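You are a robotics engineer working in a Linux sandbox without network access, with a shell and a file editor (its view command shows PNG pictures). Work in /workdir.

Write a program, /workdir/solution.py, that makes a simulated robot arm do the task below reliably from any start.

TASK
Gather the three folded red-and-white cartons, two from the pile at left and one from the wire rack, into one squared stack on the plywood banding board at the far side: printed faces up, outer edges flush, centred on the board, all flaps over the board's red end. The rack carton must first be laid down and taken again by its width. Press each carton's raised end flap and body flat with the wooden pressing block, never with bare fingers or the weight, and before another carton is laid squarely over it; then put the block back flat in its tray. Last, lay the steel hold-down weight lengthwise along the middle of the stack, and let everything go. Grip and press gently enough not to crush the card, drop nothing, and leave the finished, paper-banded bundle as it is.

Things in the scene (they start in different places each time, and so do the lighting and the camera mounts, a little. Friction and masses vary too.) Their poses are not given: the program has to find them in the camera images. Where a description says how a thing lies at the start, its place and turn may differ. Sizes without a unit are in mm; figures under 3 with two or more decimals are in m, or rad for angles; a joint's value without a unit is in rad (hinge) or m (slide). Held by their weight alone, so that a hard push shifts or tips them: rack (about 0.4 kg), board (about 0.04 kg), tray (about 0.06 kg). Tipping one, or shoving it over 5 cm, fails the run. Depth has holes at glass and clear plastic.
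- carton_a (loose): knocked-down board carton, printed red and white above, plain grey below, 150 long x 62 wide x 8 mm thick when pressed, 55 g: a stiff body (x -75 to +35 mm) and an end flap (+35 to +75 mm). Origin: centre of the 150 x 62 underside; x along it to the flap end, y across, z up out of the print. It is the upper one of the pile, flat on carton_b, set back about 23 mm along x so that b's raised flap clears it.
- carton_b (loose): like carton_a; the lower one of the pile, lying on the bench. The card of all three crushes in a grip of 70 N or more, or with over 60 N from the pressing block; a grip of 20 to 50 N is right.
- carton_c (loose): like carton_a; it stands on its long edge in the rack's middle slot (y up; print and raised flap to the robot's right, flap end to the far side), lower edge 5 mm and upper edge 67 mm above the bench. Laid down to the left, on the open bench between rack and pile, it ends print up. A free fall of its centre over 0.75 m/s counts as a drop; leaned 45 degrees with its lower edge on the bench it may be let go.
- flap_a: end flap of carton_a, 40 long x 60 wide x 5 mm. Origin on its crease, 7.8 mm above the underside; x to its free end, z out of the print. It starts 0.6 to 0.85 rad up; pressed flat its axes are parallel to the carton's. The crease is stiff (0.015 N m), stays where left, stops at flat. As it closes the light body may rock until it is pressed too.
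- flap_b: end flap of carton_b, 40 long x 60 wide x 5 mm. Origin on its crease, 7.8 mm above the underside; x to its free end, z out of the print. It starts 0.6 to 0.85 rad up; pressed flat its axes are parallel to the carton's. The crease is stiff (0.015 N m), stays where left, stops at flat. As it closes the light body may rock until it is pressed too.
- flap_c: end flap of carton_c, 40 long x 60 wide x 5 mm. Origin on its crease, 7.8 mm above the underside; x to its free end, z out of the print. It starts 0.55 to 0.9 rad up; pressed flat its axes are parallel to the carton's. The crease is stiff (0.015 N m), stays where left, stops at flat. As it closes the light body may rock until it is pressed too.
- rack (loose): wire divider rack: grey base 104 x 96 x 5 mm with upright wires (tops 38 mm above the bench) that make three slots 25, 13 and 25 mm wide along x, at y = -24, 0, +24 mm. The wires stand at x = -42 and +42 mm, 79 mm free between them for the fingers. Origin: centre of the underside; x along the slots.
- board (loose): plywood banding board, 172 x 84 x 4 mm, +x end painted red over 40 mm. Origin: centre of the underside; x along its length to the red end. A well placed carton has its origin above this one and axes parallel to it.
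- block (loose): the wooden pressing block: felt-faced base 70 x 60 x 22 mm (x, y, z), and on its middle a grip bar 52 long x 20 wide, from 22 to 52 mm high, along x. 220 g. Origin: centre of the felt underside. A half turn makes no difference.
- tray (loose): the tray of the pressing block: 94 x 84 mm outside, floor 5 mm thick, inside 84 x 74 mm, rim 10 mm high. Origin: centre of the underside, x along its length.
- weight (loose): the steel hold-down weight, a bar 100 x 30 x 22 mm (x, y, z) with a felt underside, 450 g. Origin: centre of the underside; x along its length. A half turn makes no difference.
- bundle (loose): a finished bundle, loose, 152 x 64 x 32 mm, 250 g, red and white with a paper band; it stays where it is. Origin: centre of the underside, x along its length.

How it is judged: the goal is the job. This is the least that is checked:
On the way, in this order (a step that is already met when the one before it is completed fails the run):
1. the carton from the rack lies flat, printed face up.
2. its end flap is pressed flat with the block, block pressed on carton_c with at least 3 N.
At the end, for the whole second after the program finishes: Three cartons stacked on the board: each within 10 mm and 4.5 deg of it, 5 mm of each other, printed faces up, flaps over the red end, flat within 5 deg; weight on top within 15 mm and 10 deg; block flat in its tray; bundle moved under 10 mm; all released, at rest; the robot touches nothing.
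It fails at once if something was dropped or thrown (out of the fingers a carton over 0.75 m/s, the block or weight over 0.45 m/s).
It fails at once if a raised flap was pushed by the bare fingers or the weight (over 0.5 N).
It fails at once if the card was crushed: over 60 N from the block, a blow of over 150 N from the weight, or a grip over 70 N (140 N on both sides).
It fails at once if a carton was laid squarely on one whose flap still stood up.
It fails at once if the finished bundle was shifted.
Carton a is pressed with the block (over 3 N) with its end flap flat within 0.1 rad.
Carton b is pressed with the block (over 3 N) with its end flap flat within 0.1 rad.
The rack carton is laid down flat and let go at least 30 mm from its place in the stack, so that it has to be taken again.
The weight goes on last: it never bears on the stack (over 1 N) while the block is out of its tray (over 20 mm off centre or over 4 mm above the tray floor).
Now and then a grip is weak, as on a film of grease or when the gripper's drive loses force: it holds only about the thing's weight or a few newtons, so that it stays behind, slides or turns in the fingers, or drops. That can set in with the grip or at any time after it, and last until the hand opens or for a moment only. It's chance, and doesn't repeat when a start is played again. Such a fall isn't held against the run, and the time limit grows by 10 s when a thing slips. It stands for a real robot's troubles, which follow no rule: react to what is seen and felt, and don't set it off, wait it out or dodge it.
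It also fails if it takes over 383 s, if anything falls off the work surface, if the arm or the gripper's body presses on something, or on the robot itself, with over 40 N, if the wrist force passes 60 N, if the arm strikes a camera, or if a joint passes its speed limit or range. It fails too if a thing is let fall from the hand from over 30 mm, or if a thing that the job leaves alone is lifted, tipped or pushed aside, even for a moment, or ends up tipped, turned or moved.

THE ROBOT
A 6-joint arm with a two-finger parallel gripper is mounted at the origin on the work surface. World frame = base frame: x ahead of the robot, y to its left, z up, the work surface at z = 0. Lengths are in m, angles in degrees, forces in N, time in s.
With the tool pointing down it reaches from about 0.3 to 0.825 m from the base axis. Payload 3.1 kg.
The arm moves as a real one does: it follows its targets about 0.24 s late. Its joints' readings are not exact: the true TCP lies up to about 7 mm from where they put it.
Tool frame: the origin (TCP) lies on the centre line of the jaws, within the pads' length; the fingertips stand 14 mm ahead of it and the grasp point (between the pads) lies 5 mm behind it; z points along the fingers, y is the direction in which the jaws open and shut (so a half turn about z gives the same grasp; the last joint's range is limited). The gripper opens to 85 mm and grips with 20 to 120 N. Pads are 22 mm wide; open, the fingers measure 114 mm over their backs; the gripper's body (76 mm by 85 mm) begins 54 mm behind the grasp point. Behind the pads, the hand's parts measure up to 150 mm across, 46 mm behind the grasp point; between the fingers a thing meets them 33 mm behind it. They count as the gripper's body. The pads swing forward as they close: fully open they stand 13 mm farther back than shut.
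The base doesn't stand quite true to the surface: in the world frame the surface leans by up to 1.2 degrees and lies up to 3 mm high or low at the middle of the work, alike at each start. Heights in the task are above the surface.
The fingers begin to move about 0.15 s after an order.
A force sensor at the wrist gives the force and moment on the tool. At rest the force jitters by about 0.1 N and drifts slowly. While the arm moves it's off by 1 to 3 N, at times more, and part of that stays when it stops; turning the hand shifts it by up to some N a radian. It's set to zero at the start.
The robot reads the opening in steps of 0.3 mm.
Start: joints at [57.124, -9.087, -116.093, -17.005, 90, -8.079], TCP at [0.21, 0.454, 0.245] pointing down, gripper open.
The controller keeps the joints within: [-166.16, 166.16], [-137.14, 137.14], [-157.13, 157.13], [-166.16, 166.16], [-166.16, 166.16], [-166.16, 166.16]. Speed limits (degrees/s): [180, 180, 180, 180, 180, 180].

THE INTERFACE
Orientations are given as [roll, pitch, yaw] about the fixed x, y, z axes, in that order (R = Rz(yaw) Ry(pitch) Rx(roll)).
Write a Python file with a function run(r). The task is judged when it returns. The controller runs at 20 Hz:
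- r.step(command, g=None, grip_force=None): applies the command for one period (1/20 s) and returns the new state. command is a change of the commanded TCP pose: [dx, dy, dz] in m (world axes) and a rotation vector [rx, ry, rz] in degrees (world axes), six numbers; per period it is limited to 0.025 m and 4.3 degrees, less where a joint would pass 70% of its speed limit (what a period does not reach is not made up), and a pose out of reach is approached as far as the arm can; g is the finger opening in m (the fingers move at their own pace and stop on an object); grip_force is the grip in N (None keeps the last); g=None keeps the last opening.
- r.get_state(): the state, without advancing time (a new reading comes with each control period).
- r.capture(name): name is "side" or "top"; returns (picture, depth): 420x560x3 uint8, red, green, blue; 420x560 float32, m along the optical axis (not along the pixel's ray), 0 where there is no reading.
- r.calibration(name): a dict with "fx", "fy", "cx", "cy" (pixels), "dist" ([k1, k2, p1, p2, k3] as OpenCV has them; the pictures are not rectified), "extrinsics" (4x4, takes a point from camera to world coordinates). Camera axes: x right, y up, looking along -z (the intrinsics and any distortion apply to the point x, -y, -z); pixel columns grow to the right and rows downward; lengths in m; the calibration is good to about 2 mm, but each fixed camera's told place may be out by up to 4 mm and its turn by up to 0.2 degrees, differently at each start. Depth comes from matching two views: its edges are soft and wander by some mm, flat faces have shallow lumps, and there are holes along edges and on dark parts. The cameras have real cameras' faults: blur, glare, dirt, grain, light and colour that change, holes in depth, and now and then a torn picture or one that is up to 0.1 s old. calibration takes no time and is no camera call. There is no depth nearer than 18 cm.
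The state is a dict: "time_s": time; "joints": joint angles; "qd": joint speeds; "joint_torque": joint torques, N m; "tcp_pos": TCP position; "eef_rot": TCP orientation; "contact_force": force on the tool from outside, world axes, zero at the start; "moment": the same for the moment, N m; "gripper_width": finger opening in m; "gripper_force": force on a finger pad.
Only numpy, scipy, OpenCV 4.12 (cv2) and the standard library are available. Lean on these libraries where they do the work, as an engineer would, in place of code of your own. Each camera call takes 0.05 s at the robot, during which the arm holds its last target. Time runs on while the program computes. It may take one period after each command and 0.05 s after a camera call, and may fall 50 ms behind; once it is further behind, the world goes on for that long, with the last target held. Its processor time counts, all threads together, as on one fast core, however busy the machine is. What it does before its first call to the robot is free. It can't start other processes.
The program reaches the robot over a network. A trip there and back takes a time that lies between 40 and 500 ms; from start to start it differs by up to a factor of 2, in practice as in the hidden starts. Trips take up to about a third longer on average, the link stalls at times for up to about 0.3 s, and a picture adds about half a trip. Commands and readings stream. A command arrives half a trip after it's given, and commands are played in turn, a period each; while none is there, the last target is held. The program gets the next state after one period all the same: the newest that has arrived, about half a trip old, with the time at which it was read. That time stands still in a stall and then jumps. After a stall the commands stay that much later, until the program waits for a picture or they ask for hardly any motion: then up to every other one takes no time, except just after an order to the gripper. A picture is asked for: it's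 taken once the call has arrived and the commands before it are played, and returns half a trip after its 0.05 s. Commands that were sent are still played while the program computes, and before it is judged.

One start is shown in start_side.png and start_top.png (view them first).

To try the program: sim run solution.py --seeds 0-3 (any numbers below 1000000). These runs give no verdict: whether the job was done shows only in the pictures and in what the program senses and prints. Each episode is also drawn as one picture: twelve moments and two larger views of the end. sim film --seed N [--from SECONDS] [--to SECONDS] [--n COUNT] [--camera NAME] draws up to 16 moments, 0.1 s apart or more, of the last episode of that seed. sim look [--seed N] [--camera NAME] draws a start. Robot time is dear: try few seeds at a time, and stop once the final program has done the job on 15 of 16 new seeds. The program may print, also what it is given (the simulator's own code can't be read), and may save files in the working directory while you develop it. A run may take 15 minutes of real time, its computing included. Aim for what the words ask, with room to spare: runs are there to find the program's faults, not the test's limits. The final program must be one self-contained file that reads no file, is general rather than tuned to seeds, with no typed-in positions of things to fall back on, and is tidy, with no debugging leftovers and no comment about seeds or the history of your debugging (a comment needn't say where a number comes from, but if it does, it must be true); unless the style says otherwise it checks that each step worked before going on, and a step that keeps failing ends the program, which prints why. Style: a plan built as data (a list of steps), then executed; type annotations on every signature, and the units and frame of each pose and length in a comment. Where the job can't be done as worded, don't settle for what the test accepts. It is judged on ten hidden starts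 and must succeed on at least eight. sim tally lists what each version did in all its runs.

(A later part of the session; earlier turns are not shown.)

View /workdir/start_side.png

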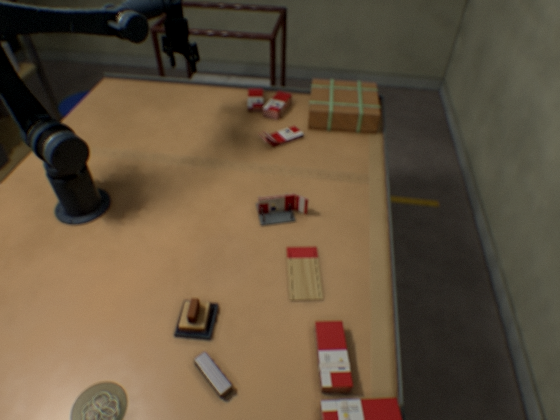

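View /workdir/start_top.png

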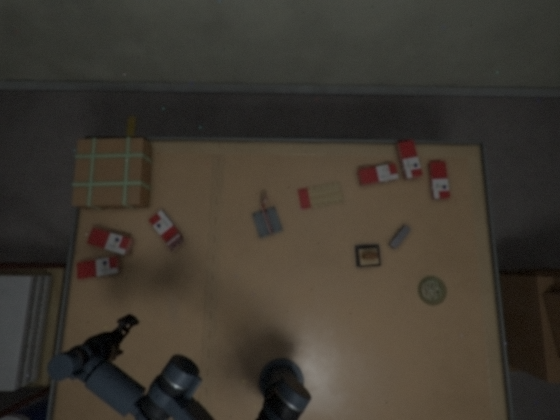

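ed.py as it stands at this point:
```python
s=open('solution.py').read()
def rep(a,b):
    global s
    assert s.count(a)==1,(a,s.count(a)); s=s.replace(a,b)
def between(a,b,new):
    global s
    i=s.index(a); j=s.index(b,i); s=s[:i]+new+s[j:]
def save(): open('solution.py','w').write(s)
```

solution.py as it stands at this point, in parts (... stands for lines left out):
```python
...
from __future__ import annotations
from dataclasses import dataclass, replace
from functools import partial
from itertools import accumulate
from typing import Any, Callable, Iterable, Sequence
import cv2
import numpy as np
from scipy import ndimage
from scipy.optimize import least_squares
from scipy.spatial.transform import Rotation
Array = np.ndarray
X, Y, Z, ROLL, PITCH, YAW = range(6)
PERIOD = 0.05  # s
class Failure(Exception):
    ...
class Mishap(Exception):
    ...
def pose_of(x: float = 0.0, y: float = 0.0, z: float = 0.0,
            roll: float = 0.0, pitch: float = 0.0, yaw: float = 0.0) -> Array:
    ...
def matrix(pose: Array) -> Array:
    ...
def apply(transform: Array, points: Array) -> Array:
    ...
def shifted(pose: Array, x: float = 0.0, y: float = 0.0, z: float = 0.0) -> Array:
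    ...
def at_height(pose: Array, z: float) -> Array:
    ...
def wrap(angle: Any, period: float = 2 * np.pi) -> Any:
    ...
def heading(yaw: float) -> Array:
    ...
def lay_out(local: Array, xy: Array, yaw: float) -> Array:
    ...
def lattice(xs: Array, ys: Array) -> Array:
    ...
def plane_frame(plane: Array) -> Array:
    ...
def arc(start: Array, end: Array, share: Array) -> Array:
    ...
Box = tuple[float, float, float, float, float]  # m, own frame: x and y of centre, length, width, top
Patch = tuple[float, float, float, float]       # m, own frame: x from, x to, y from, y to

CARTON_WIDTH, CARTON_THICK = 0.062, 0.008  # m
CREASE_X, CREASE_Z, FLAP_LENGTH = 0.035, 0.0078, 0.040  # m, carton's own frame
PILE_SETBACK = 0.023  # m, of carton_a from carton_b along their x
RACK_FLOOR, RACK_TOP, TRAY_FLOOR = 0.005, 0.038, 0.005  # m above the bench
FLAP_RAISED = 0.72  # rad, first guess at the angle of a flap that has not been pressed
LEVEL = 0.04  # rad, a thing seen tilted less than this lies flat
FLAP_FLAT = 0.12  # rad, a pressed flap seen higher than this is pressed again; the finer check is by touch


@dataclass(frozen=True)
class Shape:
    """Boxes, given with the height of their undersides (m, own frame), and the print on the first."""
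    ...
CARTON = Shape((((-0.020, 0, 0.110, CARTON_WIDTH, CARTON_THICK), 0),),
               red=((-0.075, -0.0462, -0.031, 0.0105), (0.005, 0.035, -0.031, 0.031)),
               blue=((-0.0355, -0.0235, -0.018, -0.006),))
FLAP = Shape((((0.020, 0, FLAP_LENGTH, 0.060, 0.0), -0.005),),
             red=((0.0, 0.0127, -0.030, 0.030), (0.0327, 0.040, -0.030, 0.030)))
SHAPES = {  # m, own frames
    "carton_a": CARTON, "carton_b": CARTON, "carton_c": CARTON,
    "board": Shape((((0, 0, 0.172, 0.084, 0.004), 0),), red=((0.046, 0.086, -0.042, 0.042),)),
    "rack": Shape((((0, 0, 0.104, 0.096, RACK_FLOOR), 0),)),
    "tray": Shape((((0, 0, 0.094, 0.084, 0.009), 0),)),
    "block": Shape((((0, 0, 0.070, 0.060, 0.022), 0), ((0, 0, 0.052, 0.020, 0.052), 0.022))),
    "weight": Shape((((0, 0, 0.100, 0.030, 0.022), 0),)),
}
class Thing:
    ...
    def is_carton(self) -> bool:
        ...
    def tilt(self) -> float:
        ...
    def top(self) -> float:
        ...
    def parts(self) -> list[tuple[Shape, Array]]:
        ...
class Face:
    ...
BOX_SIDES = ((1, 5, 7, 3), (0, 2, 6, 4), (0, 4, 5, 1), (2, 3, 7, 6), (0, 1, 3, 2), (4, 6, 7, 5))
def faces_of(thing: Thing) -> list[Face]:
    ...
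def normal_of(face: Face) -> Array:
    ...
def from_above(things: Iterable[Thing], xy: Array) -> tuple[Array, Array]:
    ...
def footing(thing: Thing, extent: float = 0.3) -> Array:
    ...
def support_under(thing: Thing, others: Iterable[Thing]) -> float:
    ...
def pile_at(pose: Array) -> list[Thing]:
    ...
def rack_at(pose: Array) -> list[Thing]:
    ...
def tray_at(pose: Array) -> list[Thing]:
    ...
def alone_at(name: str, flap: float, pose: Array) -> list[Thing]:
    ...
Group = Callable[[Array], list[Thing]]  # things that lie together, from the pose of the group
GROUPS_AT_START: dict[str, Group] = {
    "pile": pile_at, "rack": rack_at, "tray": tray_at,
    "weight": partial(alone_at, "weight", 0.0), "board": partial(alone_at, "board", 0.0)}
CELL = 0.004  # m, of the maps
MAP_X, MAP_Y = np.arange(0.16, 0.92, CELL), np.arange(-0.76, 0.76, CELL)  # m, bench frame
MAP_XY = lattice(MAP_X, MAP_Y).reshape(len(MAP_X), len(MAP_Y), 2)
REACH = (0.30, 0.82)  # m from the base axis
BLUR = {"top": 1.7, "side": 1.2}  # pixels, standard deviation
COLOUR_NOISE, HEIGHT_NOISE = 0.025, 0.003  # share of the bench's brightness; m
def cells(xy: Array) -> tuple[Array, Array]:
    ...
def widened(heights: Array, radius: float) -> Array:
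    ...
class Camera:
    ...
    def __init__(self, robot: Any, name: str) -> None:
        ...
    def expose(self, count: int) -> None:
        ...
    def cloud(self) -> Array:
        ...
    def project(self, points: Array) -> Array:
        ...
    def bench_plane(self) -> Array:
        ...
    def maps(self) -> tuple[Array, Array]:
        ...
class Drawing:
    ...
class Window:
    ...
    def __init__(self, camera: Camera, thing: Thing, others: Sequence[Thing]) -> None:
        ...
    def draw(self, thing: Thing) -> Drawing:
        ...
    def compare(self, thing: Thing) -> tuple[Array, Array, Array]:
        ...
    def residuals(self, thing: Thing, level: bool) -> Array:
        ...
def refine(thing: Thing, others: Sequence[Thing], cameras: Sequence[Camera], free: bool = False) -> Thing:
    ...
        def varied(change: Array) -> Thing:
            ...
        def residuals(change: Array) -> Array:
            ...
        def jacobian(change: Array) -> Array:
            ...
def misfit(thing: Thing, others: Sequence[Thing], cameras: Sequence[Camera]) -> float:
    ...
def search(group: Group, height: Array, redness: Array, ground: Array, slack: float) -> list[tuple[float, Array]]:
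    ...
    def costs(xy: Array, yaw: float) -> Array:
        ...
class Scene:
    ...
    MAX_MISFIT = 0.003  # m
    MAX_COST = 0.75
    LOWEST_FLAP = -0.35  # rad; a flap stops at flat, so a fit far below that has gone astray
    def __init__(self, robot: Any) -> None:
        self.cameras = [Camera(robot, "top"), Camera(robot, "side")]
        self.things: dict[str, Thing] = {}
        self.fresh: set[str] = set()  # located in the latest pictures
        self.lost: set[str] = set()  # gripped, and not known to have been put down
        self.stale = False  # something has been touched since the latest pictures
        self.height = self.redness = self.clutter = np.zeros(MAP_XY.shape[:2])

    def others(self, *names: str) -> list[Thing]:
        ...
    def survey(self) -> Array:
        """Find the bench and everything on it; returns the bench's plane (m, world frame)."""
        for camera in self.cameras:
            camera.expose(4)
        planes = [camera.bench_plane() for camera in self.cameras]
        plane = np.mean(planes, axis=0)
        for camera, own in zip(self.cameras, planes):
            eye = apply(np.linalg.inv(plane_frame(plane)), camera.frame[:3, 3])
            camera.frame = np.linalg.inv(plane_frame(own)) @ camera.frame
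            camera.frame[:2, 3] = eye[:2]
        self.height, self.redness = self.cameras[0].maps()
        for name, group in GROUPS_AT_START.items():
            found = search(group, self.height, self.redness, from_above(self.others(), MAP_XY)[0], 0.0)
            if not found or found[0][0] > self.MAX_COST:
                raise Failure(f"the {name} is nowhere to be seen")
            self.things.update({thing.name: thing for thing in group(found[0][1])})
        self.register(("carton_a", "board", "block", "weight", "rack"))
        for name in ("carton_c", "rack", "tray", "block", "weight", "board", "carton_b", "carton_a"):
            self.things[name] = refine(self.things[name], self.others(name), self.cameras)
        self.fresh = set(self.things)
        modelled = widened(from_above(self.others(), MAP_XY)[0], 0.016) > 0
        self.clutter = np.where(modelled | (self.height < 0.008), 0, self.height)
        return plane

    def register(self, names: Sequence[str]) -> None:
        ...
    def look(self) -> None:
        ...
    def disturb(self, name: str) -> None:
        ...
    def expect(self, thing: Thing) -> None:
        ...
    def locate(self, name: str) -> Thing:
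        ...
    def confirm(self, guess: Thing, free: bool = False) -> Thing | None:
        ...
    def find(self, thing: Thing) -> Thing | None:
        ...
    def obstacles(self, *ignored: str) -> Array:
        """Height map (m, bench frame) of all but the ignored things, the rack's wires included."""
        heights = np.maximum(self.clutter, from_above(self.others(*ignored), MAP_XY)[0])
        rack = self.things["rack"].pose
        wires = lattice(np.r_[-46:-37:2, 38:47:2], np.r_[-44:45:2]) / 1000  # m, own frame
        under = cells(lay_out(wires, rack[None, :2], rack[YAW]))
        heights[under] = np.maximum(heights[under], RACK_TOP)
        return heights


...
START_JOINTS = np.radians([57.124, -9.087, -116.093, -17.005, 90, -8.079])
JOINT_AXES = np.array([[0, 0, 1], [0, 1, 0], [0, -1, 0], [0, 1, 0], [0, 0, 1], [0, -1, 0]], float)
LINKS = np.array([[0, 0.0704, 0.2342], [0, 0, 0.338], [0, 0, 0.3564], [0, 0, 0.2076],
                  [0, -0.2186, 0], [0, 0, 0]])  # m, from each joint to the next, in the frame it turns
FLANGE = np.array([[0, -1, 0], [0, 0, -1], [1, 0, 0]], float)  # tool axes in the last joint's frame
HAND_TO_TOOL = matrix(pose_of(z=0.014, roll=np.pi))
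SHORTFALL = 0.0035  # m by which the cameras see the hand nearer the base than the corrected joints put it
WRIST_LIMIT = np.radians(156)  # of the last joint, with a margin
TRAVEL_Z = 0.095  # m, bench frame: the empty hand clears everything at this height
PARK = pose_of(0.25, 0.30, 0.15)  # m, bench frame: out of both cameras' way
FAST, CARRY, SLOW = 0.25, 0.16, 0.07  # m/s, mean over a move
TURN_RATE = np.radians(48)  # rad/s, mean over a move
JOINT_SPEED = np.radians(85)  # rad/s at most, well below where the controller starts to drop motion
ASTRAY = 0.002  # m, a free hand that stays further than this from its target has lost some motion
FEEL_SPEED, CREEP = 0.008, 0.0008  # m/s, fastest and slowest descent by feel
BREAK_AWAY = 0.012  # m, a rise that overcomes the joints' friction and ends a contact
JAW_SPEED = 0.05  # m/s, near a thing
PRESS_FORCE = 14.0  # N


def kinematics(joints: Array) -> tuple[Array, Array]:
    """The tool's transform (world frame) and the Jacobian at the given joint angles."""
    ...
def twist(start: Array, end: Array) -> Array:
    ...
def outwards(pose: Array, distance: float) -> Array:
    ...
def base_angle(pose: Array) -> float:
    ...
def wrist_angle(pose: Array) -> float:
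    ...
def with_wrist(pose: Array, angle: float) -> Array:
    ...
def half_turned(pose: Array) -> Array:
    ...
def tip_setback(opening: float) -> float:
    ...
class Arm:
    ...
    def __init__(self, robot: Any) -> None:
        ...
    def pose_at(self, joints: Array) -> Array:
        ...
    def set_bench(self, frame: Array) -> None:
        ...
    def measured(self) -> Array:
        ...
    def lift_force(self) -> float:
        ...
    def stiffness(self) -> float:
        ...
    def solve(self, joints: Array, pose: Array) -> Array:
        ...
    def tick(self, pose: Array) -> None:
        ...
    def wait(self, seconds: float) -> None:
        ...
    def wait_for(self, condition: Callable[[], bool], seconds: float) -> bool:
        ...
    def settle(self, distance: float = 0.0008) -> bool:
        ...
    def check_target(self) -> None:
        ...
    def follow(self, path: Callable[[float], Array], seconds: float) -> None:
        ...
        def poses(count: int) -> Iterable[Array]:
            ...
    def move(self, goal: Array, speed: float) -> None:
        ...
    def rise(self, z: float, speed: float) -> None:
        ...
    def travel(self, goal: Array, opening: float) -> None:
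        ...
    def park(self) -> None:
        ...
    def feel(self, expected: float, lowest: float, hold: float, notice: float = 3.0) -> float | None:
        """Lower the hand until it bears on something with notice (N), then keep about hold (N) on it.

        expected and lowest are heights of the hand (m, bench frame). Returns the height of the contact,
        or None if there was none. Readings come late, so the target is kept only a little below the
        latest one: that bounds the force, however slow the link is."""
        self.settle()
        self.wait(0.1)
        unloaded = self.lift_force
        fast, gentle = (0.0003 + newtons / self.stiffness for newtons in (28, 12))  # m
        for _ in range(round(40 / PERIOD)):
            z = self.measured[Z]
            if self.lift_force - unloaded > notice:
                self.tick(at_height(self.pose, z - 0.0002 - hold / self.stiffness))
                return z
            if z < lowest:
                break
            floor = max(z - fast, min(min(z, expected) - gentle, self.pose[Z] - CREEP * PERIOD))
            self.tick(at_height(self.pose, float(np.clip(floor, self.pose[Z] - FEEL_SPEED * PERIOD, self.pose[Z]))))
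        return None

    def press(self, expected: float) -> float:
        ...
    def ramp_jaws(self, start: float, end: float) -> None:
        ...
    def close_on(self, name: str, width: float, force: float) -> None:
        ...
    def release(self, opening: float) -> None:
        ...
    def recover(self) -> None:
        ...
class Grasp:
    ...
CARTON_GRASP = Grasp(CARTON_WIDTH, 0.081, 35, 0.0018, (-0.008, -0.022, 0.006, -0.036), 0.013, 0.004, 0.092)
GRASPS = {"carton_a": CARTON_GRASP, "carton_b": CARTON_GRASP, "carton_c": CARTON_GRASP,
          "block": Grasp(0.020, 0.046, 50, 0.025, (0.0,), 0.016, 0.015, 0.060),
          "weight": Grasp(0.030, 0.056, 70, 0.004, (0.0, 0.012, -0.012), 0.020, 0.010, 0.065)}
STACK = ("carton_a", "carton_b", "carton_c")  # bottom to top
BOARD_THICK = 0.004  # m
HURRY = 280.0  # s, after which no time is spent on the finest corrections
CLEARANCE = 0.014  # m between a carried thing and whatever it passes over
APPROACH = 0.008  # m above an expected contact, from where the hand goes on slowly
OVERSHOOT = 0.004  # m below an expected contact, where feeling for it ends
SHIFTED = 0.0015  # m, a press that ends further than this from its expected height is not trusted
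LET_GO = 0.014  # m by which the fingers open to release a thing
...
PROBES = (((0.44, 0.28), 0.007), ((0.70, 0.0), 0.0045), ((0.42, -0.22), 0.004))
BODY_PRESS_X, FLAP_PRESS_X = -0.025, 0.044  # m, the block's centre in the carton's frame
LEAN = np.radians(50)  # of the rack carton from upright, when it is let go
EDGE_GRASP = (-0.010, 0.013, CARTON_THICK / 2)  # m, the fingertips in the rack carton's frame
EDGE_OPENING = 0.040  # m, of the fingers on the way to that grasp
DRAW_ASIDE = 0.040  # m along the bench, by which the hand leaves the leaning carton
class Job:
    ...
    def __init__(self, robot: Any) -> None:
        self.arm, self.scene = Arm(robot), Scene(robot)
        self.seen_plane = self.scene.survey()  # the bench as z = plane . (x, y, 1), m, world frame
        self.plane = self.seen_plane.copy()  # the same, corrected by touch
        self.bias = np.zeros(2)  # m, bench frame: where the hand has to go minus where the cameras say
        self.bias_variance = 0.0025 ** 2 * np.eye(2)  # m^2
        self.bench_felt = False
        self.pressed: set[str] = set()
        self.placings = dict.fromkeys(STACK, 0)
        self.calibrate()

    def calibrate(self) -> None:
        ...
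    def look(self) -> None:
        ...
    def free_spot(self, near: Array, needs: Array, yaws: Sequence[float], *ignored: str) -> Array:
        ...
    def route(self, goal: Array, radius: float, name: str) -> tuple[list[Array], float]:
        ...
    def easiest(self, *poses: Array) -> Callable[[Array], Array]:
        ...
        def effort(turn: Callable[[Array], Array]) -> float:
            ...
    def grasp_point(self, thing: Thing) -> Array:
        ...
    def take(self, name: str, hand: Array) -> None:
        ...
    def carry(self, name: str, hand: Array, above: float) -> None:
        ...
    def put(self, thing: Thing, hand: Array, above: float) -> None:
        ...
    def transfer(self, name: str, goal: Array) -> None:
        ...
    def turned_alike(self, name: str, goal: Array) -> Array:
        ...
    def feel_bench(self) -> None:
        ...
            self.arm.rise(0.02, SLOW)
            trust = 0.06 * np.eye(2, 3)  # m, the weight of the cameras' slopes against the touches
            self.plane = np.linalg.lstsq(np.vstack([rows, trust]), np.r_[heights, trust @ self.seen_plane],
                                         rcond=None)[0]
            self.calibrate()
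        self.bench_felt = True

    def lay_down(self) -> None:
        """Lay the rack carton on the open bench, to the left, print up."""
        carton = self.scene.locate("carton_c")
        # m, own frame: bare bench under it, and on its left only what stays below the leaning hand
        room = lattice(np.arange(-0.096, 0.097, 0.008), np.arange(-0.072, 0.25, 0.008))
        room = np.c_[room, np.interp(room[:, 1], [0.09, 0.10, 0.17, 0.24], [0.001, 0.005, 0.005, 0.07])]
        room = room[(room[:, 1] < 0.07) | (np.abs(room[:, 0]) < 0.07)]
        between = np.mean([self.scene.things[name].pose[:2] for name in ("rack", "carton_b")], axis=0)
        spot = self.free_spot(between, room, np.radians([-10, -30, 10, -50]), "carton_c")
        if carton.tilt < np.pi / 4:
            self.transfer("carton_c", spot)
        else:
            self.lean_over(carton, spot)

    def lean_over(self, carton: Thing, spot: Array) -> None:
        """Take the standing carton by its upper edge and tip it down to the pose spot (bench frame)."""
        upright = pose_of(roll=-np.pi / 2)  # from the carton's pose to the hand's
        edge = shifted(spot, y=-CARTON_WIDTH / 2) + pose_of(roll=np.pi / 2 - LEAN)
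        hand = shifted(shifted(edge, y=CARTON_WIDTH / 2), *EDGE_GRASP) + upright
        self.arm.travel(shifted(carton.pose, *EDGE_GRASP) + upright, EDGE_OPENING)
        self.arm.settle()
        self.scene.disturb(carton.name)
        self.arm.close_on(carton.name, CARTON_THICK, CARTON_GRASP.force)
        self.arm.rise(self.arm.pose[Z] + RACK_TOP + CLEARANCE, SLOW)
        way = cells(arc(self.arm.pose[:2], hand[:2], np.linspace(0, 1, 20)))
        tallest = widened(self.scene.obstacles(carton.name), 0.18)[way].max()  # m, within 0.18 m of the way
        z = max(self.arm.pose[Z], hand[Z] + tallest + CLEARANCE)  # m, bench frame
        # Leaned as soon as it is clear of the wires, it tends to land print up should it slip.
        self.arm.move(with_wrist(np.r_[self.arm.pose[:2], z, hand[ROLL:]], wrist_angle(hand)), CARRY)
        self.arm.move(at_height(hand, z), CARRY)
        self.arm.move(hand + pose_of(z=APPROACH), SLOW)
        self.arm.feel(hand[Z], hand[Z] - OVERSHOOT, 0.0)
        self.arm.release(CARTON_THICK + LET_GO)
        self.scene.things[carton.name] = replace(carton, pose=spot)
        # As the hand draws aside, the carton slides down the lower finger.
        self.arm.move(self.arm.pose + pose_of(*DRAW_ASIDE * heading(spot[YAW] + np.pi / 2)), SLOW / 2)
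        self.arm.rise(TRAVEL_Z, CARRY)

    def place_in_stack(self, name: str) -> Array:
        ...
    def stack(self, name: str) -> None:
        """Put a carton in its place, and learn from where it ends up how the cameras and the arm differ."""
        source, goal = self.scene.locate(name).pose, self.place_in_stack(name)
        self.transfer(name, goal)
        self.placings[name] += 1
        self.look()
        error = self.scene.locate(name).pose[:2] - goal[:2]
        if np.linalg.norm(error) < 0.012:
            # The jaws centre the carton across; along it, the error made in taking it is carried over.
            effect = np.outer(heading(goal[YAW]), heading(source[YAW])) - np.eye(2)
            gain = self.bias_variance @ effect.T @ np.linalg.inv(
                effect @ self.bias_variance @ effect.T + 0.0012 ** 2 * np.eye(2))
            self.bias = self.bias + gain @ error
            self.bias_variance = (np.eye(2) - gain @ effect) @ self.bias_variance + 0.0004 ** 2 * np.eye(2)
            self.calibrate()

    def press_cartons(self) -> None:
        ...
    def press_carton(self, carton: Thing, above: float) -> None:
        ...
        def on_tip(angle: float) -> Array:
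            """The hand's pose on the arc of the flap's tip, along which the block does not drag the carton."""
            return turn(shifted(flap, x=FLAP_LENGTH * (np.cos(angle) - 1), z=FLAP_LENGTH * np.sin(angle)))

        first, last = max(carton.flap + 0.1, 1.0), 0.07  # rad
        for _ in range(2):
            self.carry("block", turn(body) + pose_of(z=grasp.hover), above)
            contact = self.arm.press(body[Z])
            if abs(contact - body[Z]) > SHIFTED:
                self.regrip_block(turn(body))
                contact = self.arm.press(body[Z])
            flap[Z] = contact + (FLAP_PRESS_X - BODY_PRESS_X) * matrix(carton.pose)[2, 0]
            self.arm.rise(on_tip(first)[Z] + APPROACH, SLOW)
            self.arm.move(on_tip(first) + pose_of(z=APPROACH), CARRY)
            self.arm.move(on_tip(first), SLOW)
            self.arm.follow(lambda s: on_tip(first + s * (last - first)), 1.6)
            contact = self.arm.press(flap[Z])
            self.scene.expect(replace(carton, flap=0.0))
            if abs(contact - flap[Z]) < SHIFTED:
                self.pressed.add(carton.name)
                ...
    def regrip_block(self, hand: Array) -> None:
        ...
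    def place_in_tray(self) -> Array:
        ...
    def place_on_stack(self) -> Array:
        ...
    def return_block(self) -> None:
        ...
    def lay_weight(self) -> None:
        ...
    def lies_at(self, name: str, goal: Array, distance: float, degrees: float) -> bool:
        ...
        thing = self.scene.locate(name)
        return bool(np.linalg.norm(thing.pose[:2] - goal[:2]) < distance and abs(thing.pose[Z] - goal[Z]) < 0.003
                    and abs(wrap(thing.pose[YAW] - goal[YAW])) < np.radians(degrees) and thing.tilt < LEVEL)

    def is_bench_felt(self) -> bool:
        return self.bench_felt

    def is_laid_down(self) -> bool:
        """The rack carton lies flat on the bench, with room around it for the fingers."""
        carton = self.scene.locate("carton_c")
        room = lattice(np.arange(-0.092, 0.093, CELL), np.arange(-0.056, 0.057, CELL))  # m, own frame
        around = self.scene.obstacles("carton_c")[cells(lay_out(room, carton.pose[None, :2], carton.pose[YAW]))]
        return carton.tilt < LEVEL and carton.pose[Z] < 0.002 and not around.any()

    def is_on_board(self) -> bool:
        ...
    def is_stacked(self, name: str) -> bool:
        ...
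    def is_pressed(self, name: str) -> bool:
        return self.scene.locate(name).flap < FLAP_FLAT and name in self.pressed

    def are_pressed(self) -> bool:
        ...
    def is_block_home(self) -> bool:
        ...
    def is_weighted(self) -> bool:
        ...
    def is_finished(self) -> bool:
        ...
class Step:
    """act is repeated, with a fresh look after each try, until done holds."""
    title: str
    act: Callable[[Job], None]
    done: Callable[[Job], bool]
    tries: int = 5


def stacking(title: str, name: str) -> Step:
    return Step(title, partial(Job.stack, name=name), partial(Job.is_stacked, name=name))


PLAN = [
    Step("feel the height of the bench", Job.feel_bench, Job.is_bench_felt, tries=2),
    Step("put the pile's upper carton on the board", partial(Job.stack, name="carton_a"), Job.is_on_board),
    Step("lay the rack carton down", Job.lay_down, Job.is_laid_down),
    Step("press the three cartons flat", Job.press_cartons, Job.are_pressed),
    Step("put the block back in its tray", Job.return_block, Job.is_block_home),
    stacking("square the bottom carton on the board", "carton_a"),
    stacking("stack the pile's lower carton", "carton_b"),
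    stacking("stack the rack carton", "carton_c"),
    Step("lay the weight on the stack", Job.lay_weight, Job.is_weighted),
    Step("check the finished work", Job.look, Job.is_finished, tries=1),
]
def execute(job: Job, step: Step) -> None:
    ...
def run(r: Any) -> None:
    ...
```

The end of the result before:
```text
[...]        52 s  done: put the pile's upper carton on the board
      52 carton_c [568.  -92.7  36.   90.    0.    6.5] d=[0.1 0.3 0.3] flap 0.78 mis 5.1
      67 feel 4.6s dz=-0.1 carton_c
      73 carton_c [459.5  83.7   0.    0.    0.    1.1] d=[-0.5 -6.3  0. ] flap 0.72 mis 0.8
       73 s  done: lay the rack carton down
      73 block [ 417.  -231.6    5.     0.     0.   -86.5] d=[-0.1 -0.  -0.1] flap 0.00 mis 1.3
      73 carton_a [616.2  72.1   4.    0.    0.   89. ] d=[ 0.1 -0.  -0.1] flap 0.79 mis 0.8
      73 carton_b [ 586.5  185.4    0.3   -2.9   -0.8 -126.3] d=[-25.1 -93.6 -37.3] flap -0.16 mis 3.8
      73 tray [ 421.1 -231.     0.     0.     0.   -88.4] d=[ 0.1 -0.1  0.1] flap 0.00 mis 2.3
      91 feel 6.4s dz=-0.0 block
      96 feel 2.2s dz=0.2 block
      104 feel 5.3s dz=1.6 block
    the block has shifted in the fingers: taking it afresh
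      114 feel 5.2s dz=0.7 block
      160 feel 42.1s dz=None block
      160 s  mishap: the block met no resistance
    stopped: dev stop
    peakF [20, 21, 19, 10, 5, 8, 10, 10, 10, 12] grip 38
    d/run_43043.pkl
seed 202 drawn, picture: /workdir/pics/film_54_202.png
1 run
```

```bash
cd /workdir && cat > t3.py <<'E'
import solution as S, v, numpy as np, off, rl, time, cv2
U=off.U
G=rl.load('d/run_43043.pkl')
class R:
    q={k:[f for m,f in G['fr'] if m==k] for k in('top','side')}
    def calibration(s,k): return G['cal'][k]
    def capture(s,k):
        f=s.q[k].pop(0); return f[0],f[1].astype('f4')/1e4
s0=S.Scene(R()); s0.survey()
print({k:(t.pose*U).round(1).tolist()+[round(t.flap,2)] for k,t in s0.things.items()})
l=[l for l in G['looks'] if l[1]=='carton_b'][0]
sc=rl.scene(G,l); sc.clutter=s0.clutter
def T(sc,n): return np.hstack([off.tile(sc,n,c,2.5) for c in sc.cameras])
a=np.hstack([T(s0,'carton_b'),T(sc,'carton_b')])
sc.things['carton_b']=s0.things['carton_b']
s_=S.search
def s1(*a,**k):
    r=s_(*a,**k); print('   search',[(round(c,2),(p*U)[[0,1,5]].round().tolist()) for c,p in r]); return r
S.search=s1
c_=S.Scene.confirm
def c1(self,g,free=False):
    t=S.refine(g,self.others(g.name),self.cameras,free); print(' conf',g.pose*U,free,'->',t.pose*U,round(t.flap,2),[1e3*S.misfit(t,self.others(g.name),[c]) for c in self.cameras]); return c_(self,g,free)
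S.Scene.confirm=c1
b=T(sc,'carton_b')
sc.locate('carton_b')
def H(c):
    h=c.cloud()[...,2]; u,w=c.project(s0.things['carton_b'].pose[:3]); k=2.5*(1.5 if c.name=='top' else 1)
    im=cv2.applyColorMap(np.clip(np.nan_to_num(h,nan=-1)*5000+50,0,255).astype('u1'),cv2.COLORMAP_TURBO); im[np.isnan(h)]=0
    return cv2.warpAffine(im,np.array([[k,0,190-k*u],[0,k,190-k*w]]),(380,380),flags=cv2.INTER_NEAREST)
cv2.imwrite('pics/v.png',np.vstack([a,np.hstack([b]+[H(c) for c in sc.cameras])]))
E
python3 t3.py
```

View /workdir/pics/v.png

```text
{'carton_b': [611.5, 278.9, 0.0, 0.0, 0.0, -88.9, -0.24], 'carton_a': [608.6, 306.7, 8.0, 0.0, 0.0, -90.5, 0.71], 'rack': [551.7, -99.7, 0.0, 0.0, 0.0, 6.6, 0.0], 'carton_c': [567.9, -93.0, 36.0, 90.0, 0.0, 6.2, 0.77], 'tray': [421.0, -231.0, 0.0, 0.0, 0.0, -88.5, 0.0], 'block': [417.1, -231.6, 5.0, 0.0, 0.0, -86.5, 0.0], 'weight': [657.9, -264.6, 0.0, 0.0, 0.0, 88.6, 0.0], 'board': [614.5, 71.6, 0.0, 0.0, 0.0, 89.4, 0.0]}
 conf [611.5 278.9   0.    0.    0.  -88.9] False -> [ 626.5  253.5    0.     0.     0.  -120. ] 0.1 [5.3351765745593696, 5.680428600396527]
   search [(0.35, [588.0, 188.0, -128.0]), (0.61, [604.0, 212.0, 44.0]), (0.71, [556.0, 148.0, 56.0])]
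 conf [ 588.   188.     0.5   -0.4   -0.5 -128. ] True -> [ 586.5  185.3    0.3   -2.9   -0.8 -126.3] -0.16 [5.722119813017611, 1.9685552201360776]
```

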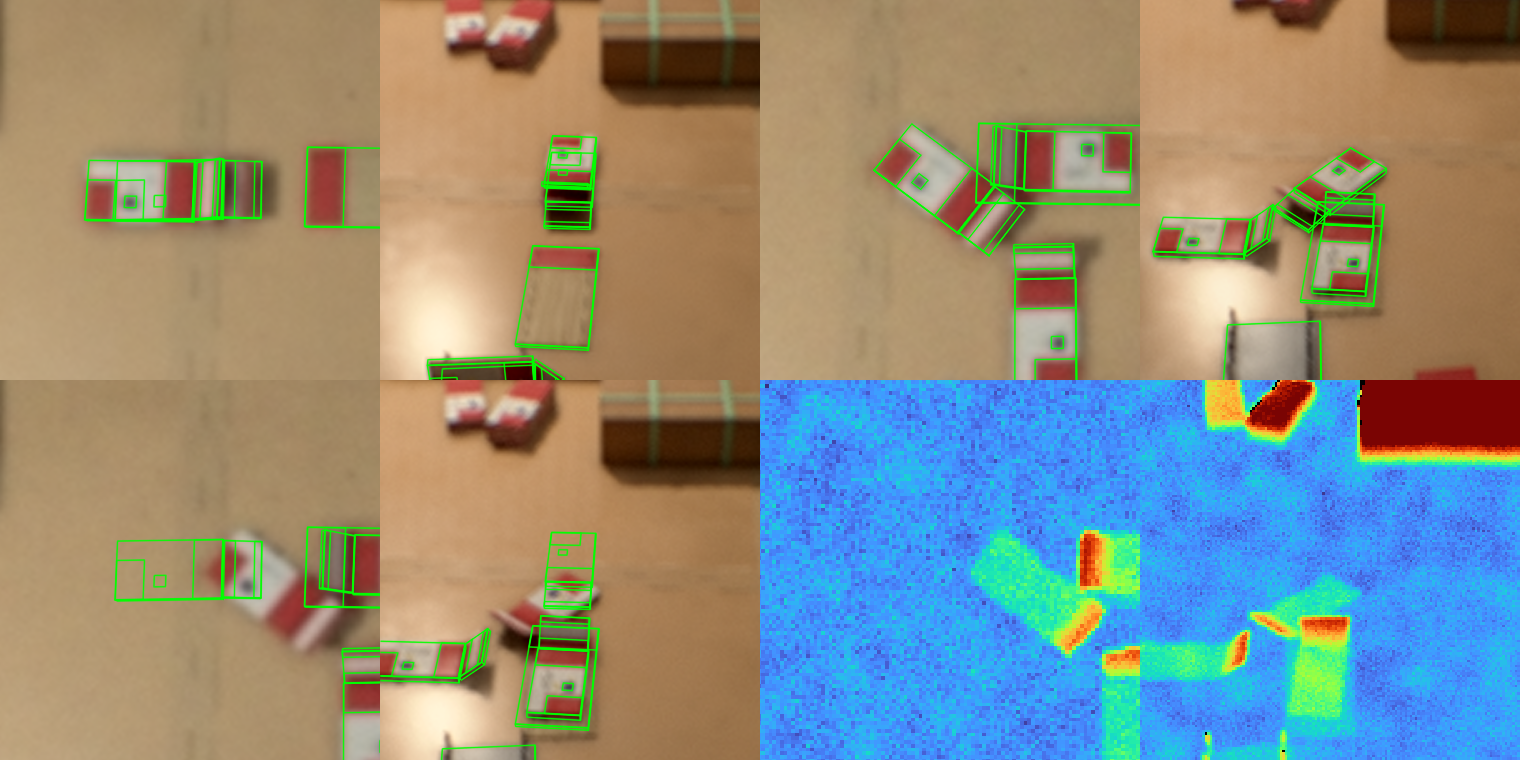

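```bash
cd /workdir && cat > t4.py <<'E'
import solution as S, v, numpy as np, off, rl, time, cv2
from dataclasses import replace
np.set_printoptions(precision=2)
U=off.U
G=rl.load('d/run_43043.pkl')
class R:
    def __init__(s): s.q={k:[f for m,f in G['fr'] if m==k] for k in('top','side')}
    def calibration(s,k): return G['cal'][k]
    def capture(s,k):
        f=s.q[k].pop(0); return f[0],f[1].astype('f4')/1e4
r_=S.refine
def cost(t,o,cams): return [round(float(np.sum(np.sqrt(1+S.Window(c,t,o).residuals(t,True)**2)-1))) for c in cams]
def r1(t,o,c,*a):
    u=r_(t,o,c,*a)
    if t.name in('carton_a','carton_b'): print(t.name,len(c),(t.pose*U)[[0,1,5]],round(t.flap,2),'->',(u.pose*U)[[0,1,5]],round(u.flap,2))
    return u
S.refine=r1
for robot in [R()]+[off.Fake(o) for o in v.load()]:
    sc=S.Scene(robot); sc.survey()
    b=sc.things['carton_b']; o=sc.others('carton_b')
    W=[S.Window(c,replace(b,flap=.5),o) for c in sc.cameras]
    for w in W: print('  ',[round(float(np.sum(np.sqrt(1+w.residuals(replace(b,flap=f),True)**2)-1))) for f in np.arange(-.3,1.1,.1)])
    r1(replace(b,flap=.72),o,sc.cameras); print()
E
python3 t4.py
```

```text
carton_a 1 [608.   304.   -92.01] 0.72 -> [605.46 305.98 -90.34] 0.72
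carton_a 1 [608.   304.   -92.01] 0.72 -> [611.83 307.73 -90.52] 0.71
carton_b 2 [607.2  281.01 -92.01] 0.72 -> [611.54 278.9  -88.93] -0.24
carton_a 2 [608.64 306.86 -92.01] 0.72 -> [608.56 306.71 -90.54] 0.71
   [1553, 1488, 1443, 1394, 1349, 1316, 1289, 1261, 1234, 1221, 1267, 1396, 1562, 1710]
   [1340, 1364, 1404, 1475, 1544, 1657, 1890, 2134, 2282, 2346, 2451, 2588, 2706, 2807]
carton_b 2 [611.54 278.9  -88.93] 0.72 -> [610.21 267.96 -93.08] 0.89

carton_a 1 [ 488.    304.   -172.01] 0.72 -> [ 487.81  302.12 -169.92] 0.82
carton_a 1 [ 488.    304.   -172.01] 0.72 -> [ 486.66  298.92 -169.45] 0.81
carton_b 2 [ 465.22  300.8  -172.01] 0.72 -> [ 464.97  293.5  -170.03] 0.93
carton_a 2 [ 487.23  300.52 -172.01] 0.72 -> [ 487.    300.62 -169.7 ] 0.81
   [1683, 1640, 1621, 1619, 1623, 1627, 1626, 1614, 1583, 1524, 1432, 1310, 1194, 1174]
   [2583, 2573, 2573, 2575, 2565, 2542, 2497, 2413, 2308, 2177, 2006, 1792, 1606, 1668]
carton_b 2 [ 464.97  293.5  -170.03] 0.72 -> [ 465.2   293.53 -170.43] 0.93

carton_a 1 [440.   368.    76.01] 0.72 -> [440.07 365.05  74.41] 0.74
carton_a 1 [440.   368.    76.01] 0.72 -> [447.23 358.49  73.78] 0.81
carton_b 2 [445.56 390.32  76.01] 0.72 -> [446.64 386.4   73.71] 0.74
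carton_a 2 [443.65 361.77  76.01] 0.72 -> [443.32 361.85  74.38] 0.71
   [1728, 1643, 1547, 1452, 1365, 1286, 1217, 1153, 1090, 1038, 1006, 1006, 1043, 1117]
   [1981, 1987, 1991, 1991, 1972, 1899, 1766, 1627, 1516, 1446, 1417, 1419, 1439, 1466]
carton_b 2 [446.64 386.4   73.71] 0.72 -> [448.02 385.99  74.97] 0.74

carton_a 1 [ 532.    460.   -140.01] 0.72 -> [ 530.76  454.88 -140.18] 0.72
carton_a 1 [ 532.    460.   -140.01] 0.72 -> [ 527.3   454.74 -139.42] 0.71
carton_b 2 [ 514.38  445.22 -140.01] 0.72 -> [ 516.9   440.01 -142.63] 0.67
carton_a 2 [ 529.03  454.81 -140.01] 0.72 -> [ 528.8   455.09 -140.07] 0.7
   [1906, 1862, 1846, 1844, 1854, 1872, 1892, 1913, 1927, 1936, 1957, 2044, 2219, 2416]
   [1771, 1830, 1930, 2053, 2184, 2305, 2400, 2452, 2459, 2428, 2395, 2466, 2585, 2749]
carton_b 2 [ 516.9   440.01 -142.63] 0.72 -> [ 517.08  439.83 -142.71] 0.67

carton_a 1 [ 468.    268.   -176.01] 0.72 -> [ 468.32  268.24 -172.  ] 0.76
carton_a 1 [ 468.    268.   -176.01] 0.72 -> [ 469.26  274.46 -171.6 ] 0.77
carton_b 2 [ 445.06  266.4  -176.01] 0.72 -> [ 443.78  266.87 -172.59] 0.84
carton_a 2 [ 468.79  271.35 -176.01] 0.72 -> [ 469.09  271.4  -171.82] 0.78
   [1749, 1675, 1617, 1578, 1553, 1534, 1515, 1489, 1453, 1409, 1362, 1343, 1391, 1502]
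   [3430, 3392, 3385, 3394, 3401, 3393, 3357, 3293, 3189, 3032, 2818, 2616, 2586, 2828]
carton_b 2 [ 443.78  266.87 -172.59] 0.72 -> [ 444.39  266.53 -172.68] 0.82

carton_a 1 [488. 360.  28.] 0.72 -> [487.44 360.24  28.76] 0.77
carton_a 1 [488. 360.  28.] 0.72 -> [484.98 358.58  29.5 ] 0.79
carton_b 2 [508.31 370.8   28.  ] 0.72 -> [505.34 367.46  27.79] 0.74
carton_a 2 [486.21 359.41  28.  ] 0.72 -> [486.11 359.48  29.14] 0.79
   [1438, 1361, 1285, 1213, 1146, 1086, 1032, 980, 931, 885, 847, 832, 854, 919]
   [3148, 3092, 3020, 2935, 2847, 2761, 2674, 2588, 2510, 2437, 2385, 2405, 2509, 2676]
carton_b 2 [505.34 367.46  27.79] 0.72 -> [505.56 367.38  27.61] 0.76

carton_a 1 [476.   436.   168.01] 0.72 -> [479.3  432.53 168.45] 0.7
carton_a 1 [476.   436.   168.01] 0.72 -> [477.37 426.2  169.39] 0.77
carton_b 2 [453.5  440.78 168.01] 0.72 -> [454.72 431.64 169.78] 0.72
carton_a 2 [478.33 429.37 168.01] 0.72 -> [478.45 429.69 168.59] 0.72
   [1817, 1748, 1675, 1605, 1536, 1464, 1382, 1294, 1209, 1143, 1130, 1193, 1322, 1477]
   [2281, 2235, 2175, 2096, 2003, 1907, 1814, 1726, 1639, 1551, 1474, 1454, 1512, 1624]
carton_b 2 [454.72 431.64 169.78] 0.72 -> [454.79 431.63 169.77] 0.72
```

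```bash
cd /workdir && cp solution.py prev.py && cat > e.py <<'E'
from ed import *
rep("FLAP_RAISED = 0.72  # rad, first guess at the angle of a flap that has not been pressed\n",
"FLAP_RANGE = (0.55, 0.9)  # rad, of a flap that has not been pressed\nFLAP_RAISED = sum(FLAP_RANGE) / 2\n")
rep("""        self.stale = False  # something""","""        self.pressed: set[str] = set()  # cartons whose flaps have been felt to lie flat
        self.stale = False  # something""")
rep("""            self.things[name] = refine(self.things[name], self.others(name), self.cameras)
        self.fresh = set(self.things)
""","""            thing = refine(self.things[name], self.others(name), self.cameras)
            # In the pile the flaps hide each other, which can mislead the fit.
            self.things[name] = replace(thing, flap=float(np.clip(thing.flap, *FLAP_RANGE)) * thing.is_carton)
        self.fresh = set(self.things)
""")
rep('''        """Height map (m, bench frame) of all but the ignored things, the rack's wires included."""
        heights = np.maximum(self.clutter, from_above(self.others(*ignored), MAP_XY)[0])
''','''        """Height map (m, bench frame) of all but the ignored things, the rack's wires included.

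        A flap counts as fully raised until it has been pressed."""
        things = self.others(*ignored)
        things += [replace(thing, flap=FLAP_RANGE[1]) for thing in things
                   if thing.is_carton and thing.name not in self.pressed]
        heights = np.maximum(self.clutter, from_above(things, MAP_XY)[0])
''')
rep("        self.pressed: set[str] = set()\n        self.placings","        self.placings")
rep("self.pressed.add(","self.scene.pressed.add(")
rep("and name in self.pressed","and name in self.scene.pressed")
rep('''        latest one: that bounds the force, however slow the link is."""''','''        latest one: that bounds the force, however slow the link is. A hand that stops sinking is in contact
        too, although the force has not risen: it was bearing on something from the start."""''')
rep("""        for _ in range(round(40 / PERIOD)):
            z = self.measured[Z]
            if self.lift_force - unloaded > notice:
""","""        recent = deque([np.inf], maxlen=round(BLOCKED / PERIOD))  # m, heights of the hand
        for _ in range(round(40 / PERIOD)):
            z = self.measured[Z]
            recent.append(z)
            if self.lift_force - unloaded > notice or recent[0] - z < 0.0002:
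""")
rep("BREAK_AWAY = 0.012","BLOCKED = 6.0  # s without sinking, after which a feeling hand counts as in contact\nBREAK_AWAY = 0.012")
rep("from dataclasses import","from collections import deque\nfrom dataclasses import")
between("    def lay_down(self)","    def lean_over",'''    def lay_down(self, name: str) -> None:
        """Lay a carton on the open bench, print up; a standing one goes between the rack and the pile."""
        carton, yaws = self.scene.locate(name), np.radians([-10, -30, 10, -50])
        # m, own frame: bare bench under it, and on its left only what stays below the leaning hand
        room = lattice(np.arange(-0.096, 0.097, 0.008), np.arange(-0.072, 0.25, 0.008))
        room = np.c_[room, np.interp(room[:, 1], [0.09, 0.10, 0.17, 0.24], [0.001, 0.005, 0.005, 0.07])]
        under, beside = room[:, 1] < 0.07, np.abs(room[:, 0]) < 0.07
        if carton.tilt < np.pi / 4:
            self.transfer(name, self.free_spot(carton.pose[:2], room[under], yaws, name))
        else:
            between = np.mean([self.scene.things[other].pose[:2] for other in ("rack", "carton_b")], axis=0)
            self.lean_over(carton, self.free_spot(between, room[under | beside], yaws, name))

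''')
between("    def is_laid_down(self)","        return carton.tilt < LEVEL",'''    def is_laid_down(self, name: str) -> bool:
        """The carton lies flat on the bench, with room around it for the block and the fingers."""
        carton = self.scene.locate(name)
        room = lattice(np.arange(-0.092, 0.093, CELL), np.arange(-0.056, 0.057, CELL))  # m, own frame
        around = self.scene.obstacles(name)[cells(lay_out(room, carton.pose[None, :2], carton.pose[YAW]))]
''')
rep('''def stacking(title''','''def laying(title: str, name: str) -> Step:
    return Step(title, partial(Job.lay_down, name=name), partial(Job.is_laid_down, name=name))


def stacking(title''')
rep('''    Step("lay the rack carton down", Job.lay_down, Job.is_laid_down),
''','''    laying("leave the pile's lower carton lying clear", "carton_b"),
    laying("lay the rack carton down", "carton_c"),
''')
save()
E
python3 e.py && python3 -c "import solution" && awk 'length>120' solution.py; sed -n '/def feel(/,/return None/p' solution.py
```

```text
    def feel(self, expected: float, lowest: float, hold: float, notice: float = 3.0) -> float | None:
        """Lower the hand until it bears on something with notice (N), then keep about hold (N) on it.

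        expected and lowest are heights of the hand (m, bench frame). Returns the height of the contact,
        or None if there was none. Readings come late, so the target is kept only a little below the
        latest one: that bounds the force, however slow the link is. A hand that stops sinking is in contact
        too, although the force has not risen: it was bearing on something from the start."""
        self.settle()
        self.wait(0.1)
        unloaded = self.lift_force
        fast, gentle = (0.0003 + newtons / self.stiffness for newtons in (28, 12))  # m
        recent = deque([np.inf], maxlen=round(BLOCKED / PERIOD))  # m, heights of the hand
        for _ in range(round(40 / PERIOD)):
            z = self.measured[Z]
            recent.append(z)
            if self.lift_force - unloaded > notice or recent[0] - z < 0.0002:
                self.tick(at_height(self.pose, z - 0.0002 - hold / self.stiffness))
                return z
            if z < lowest:
                break
            floor = max(z - fast, min(min(z, expected) - gentle, self.pose[Z] - CREEP * PERIOD))
            self.tick(at_height(self.pose, float(np.clip(floor, self.pose[Z] - FEEL_SPEED * PERIOD, self.pose[Z]))))
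        return None
```

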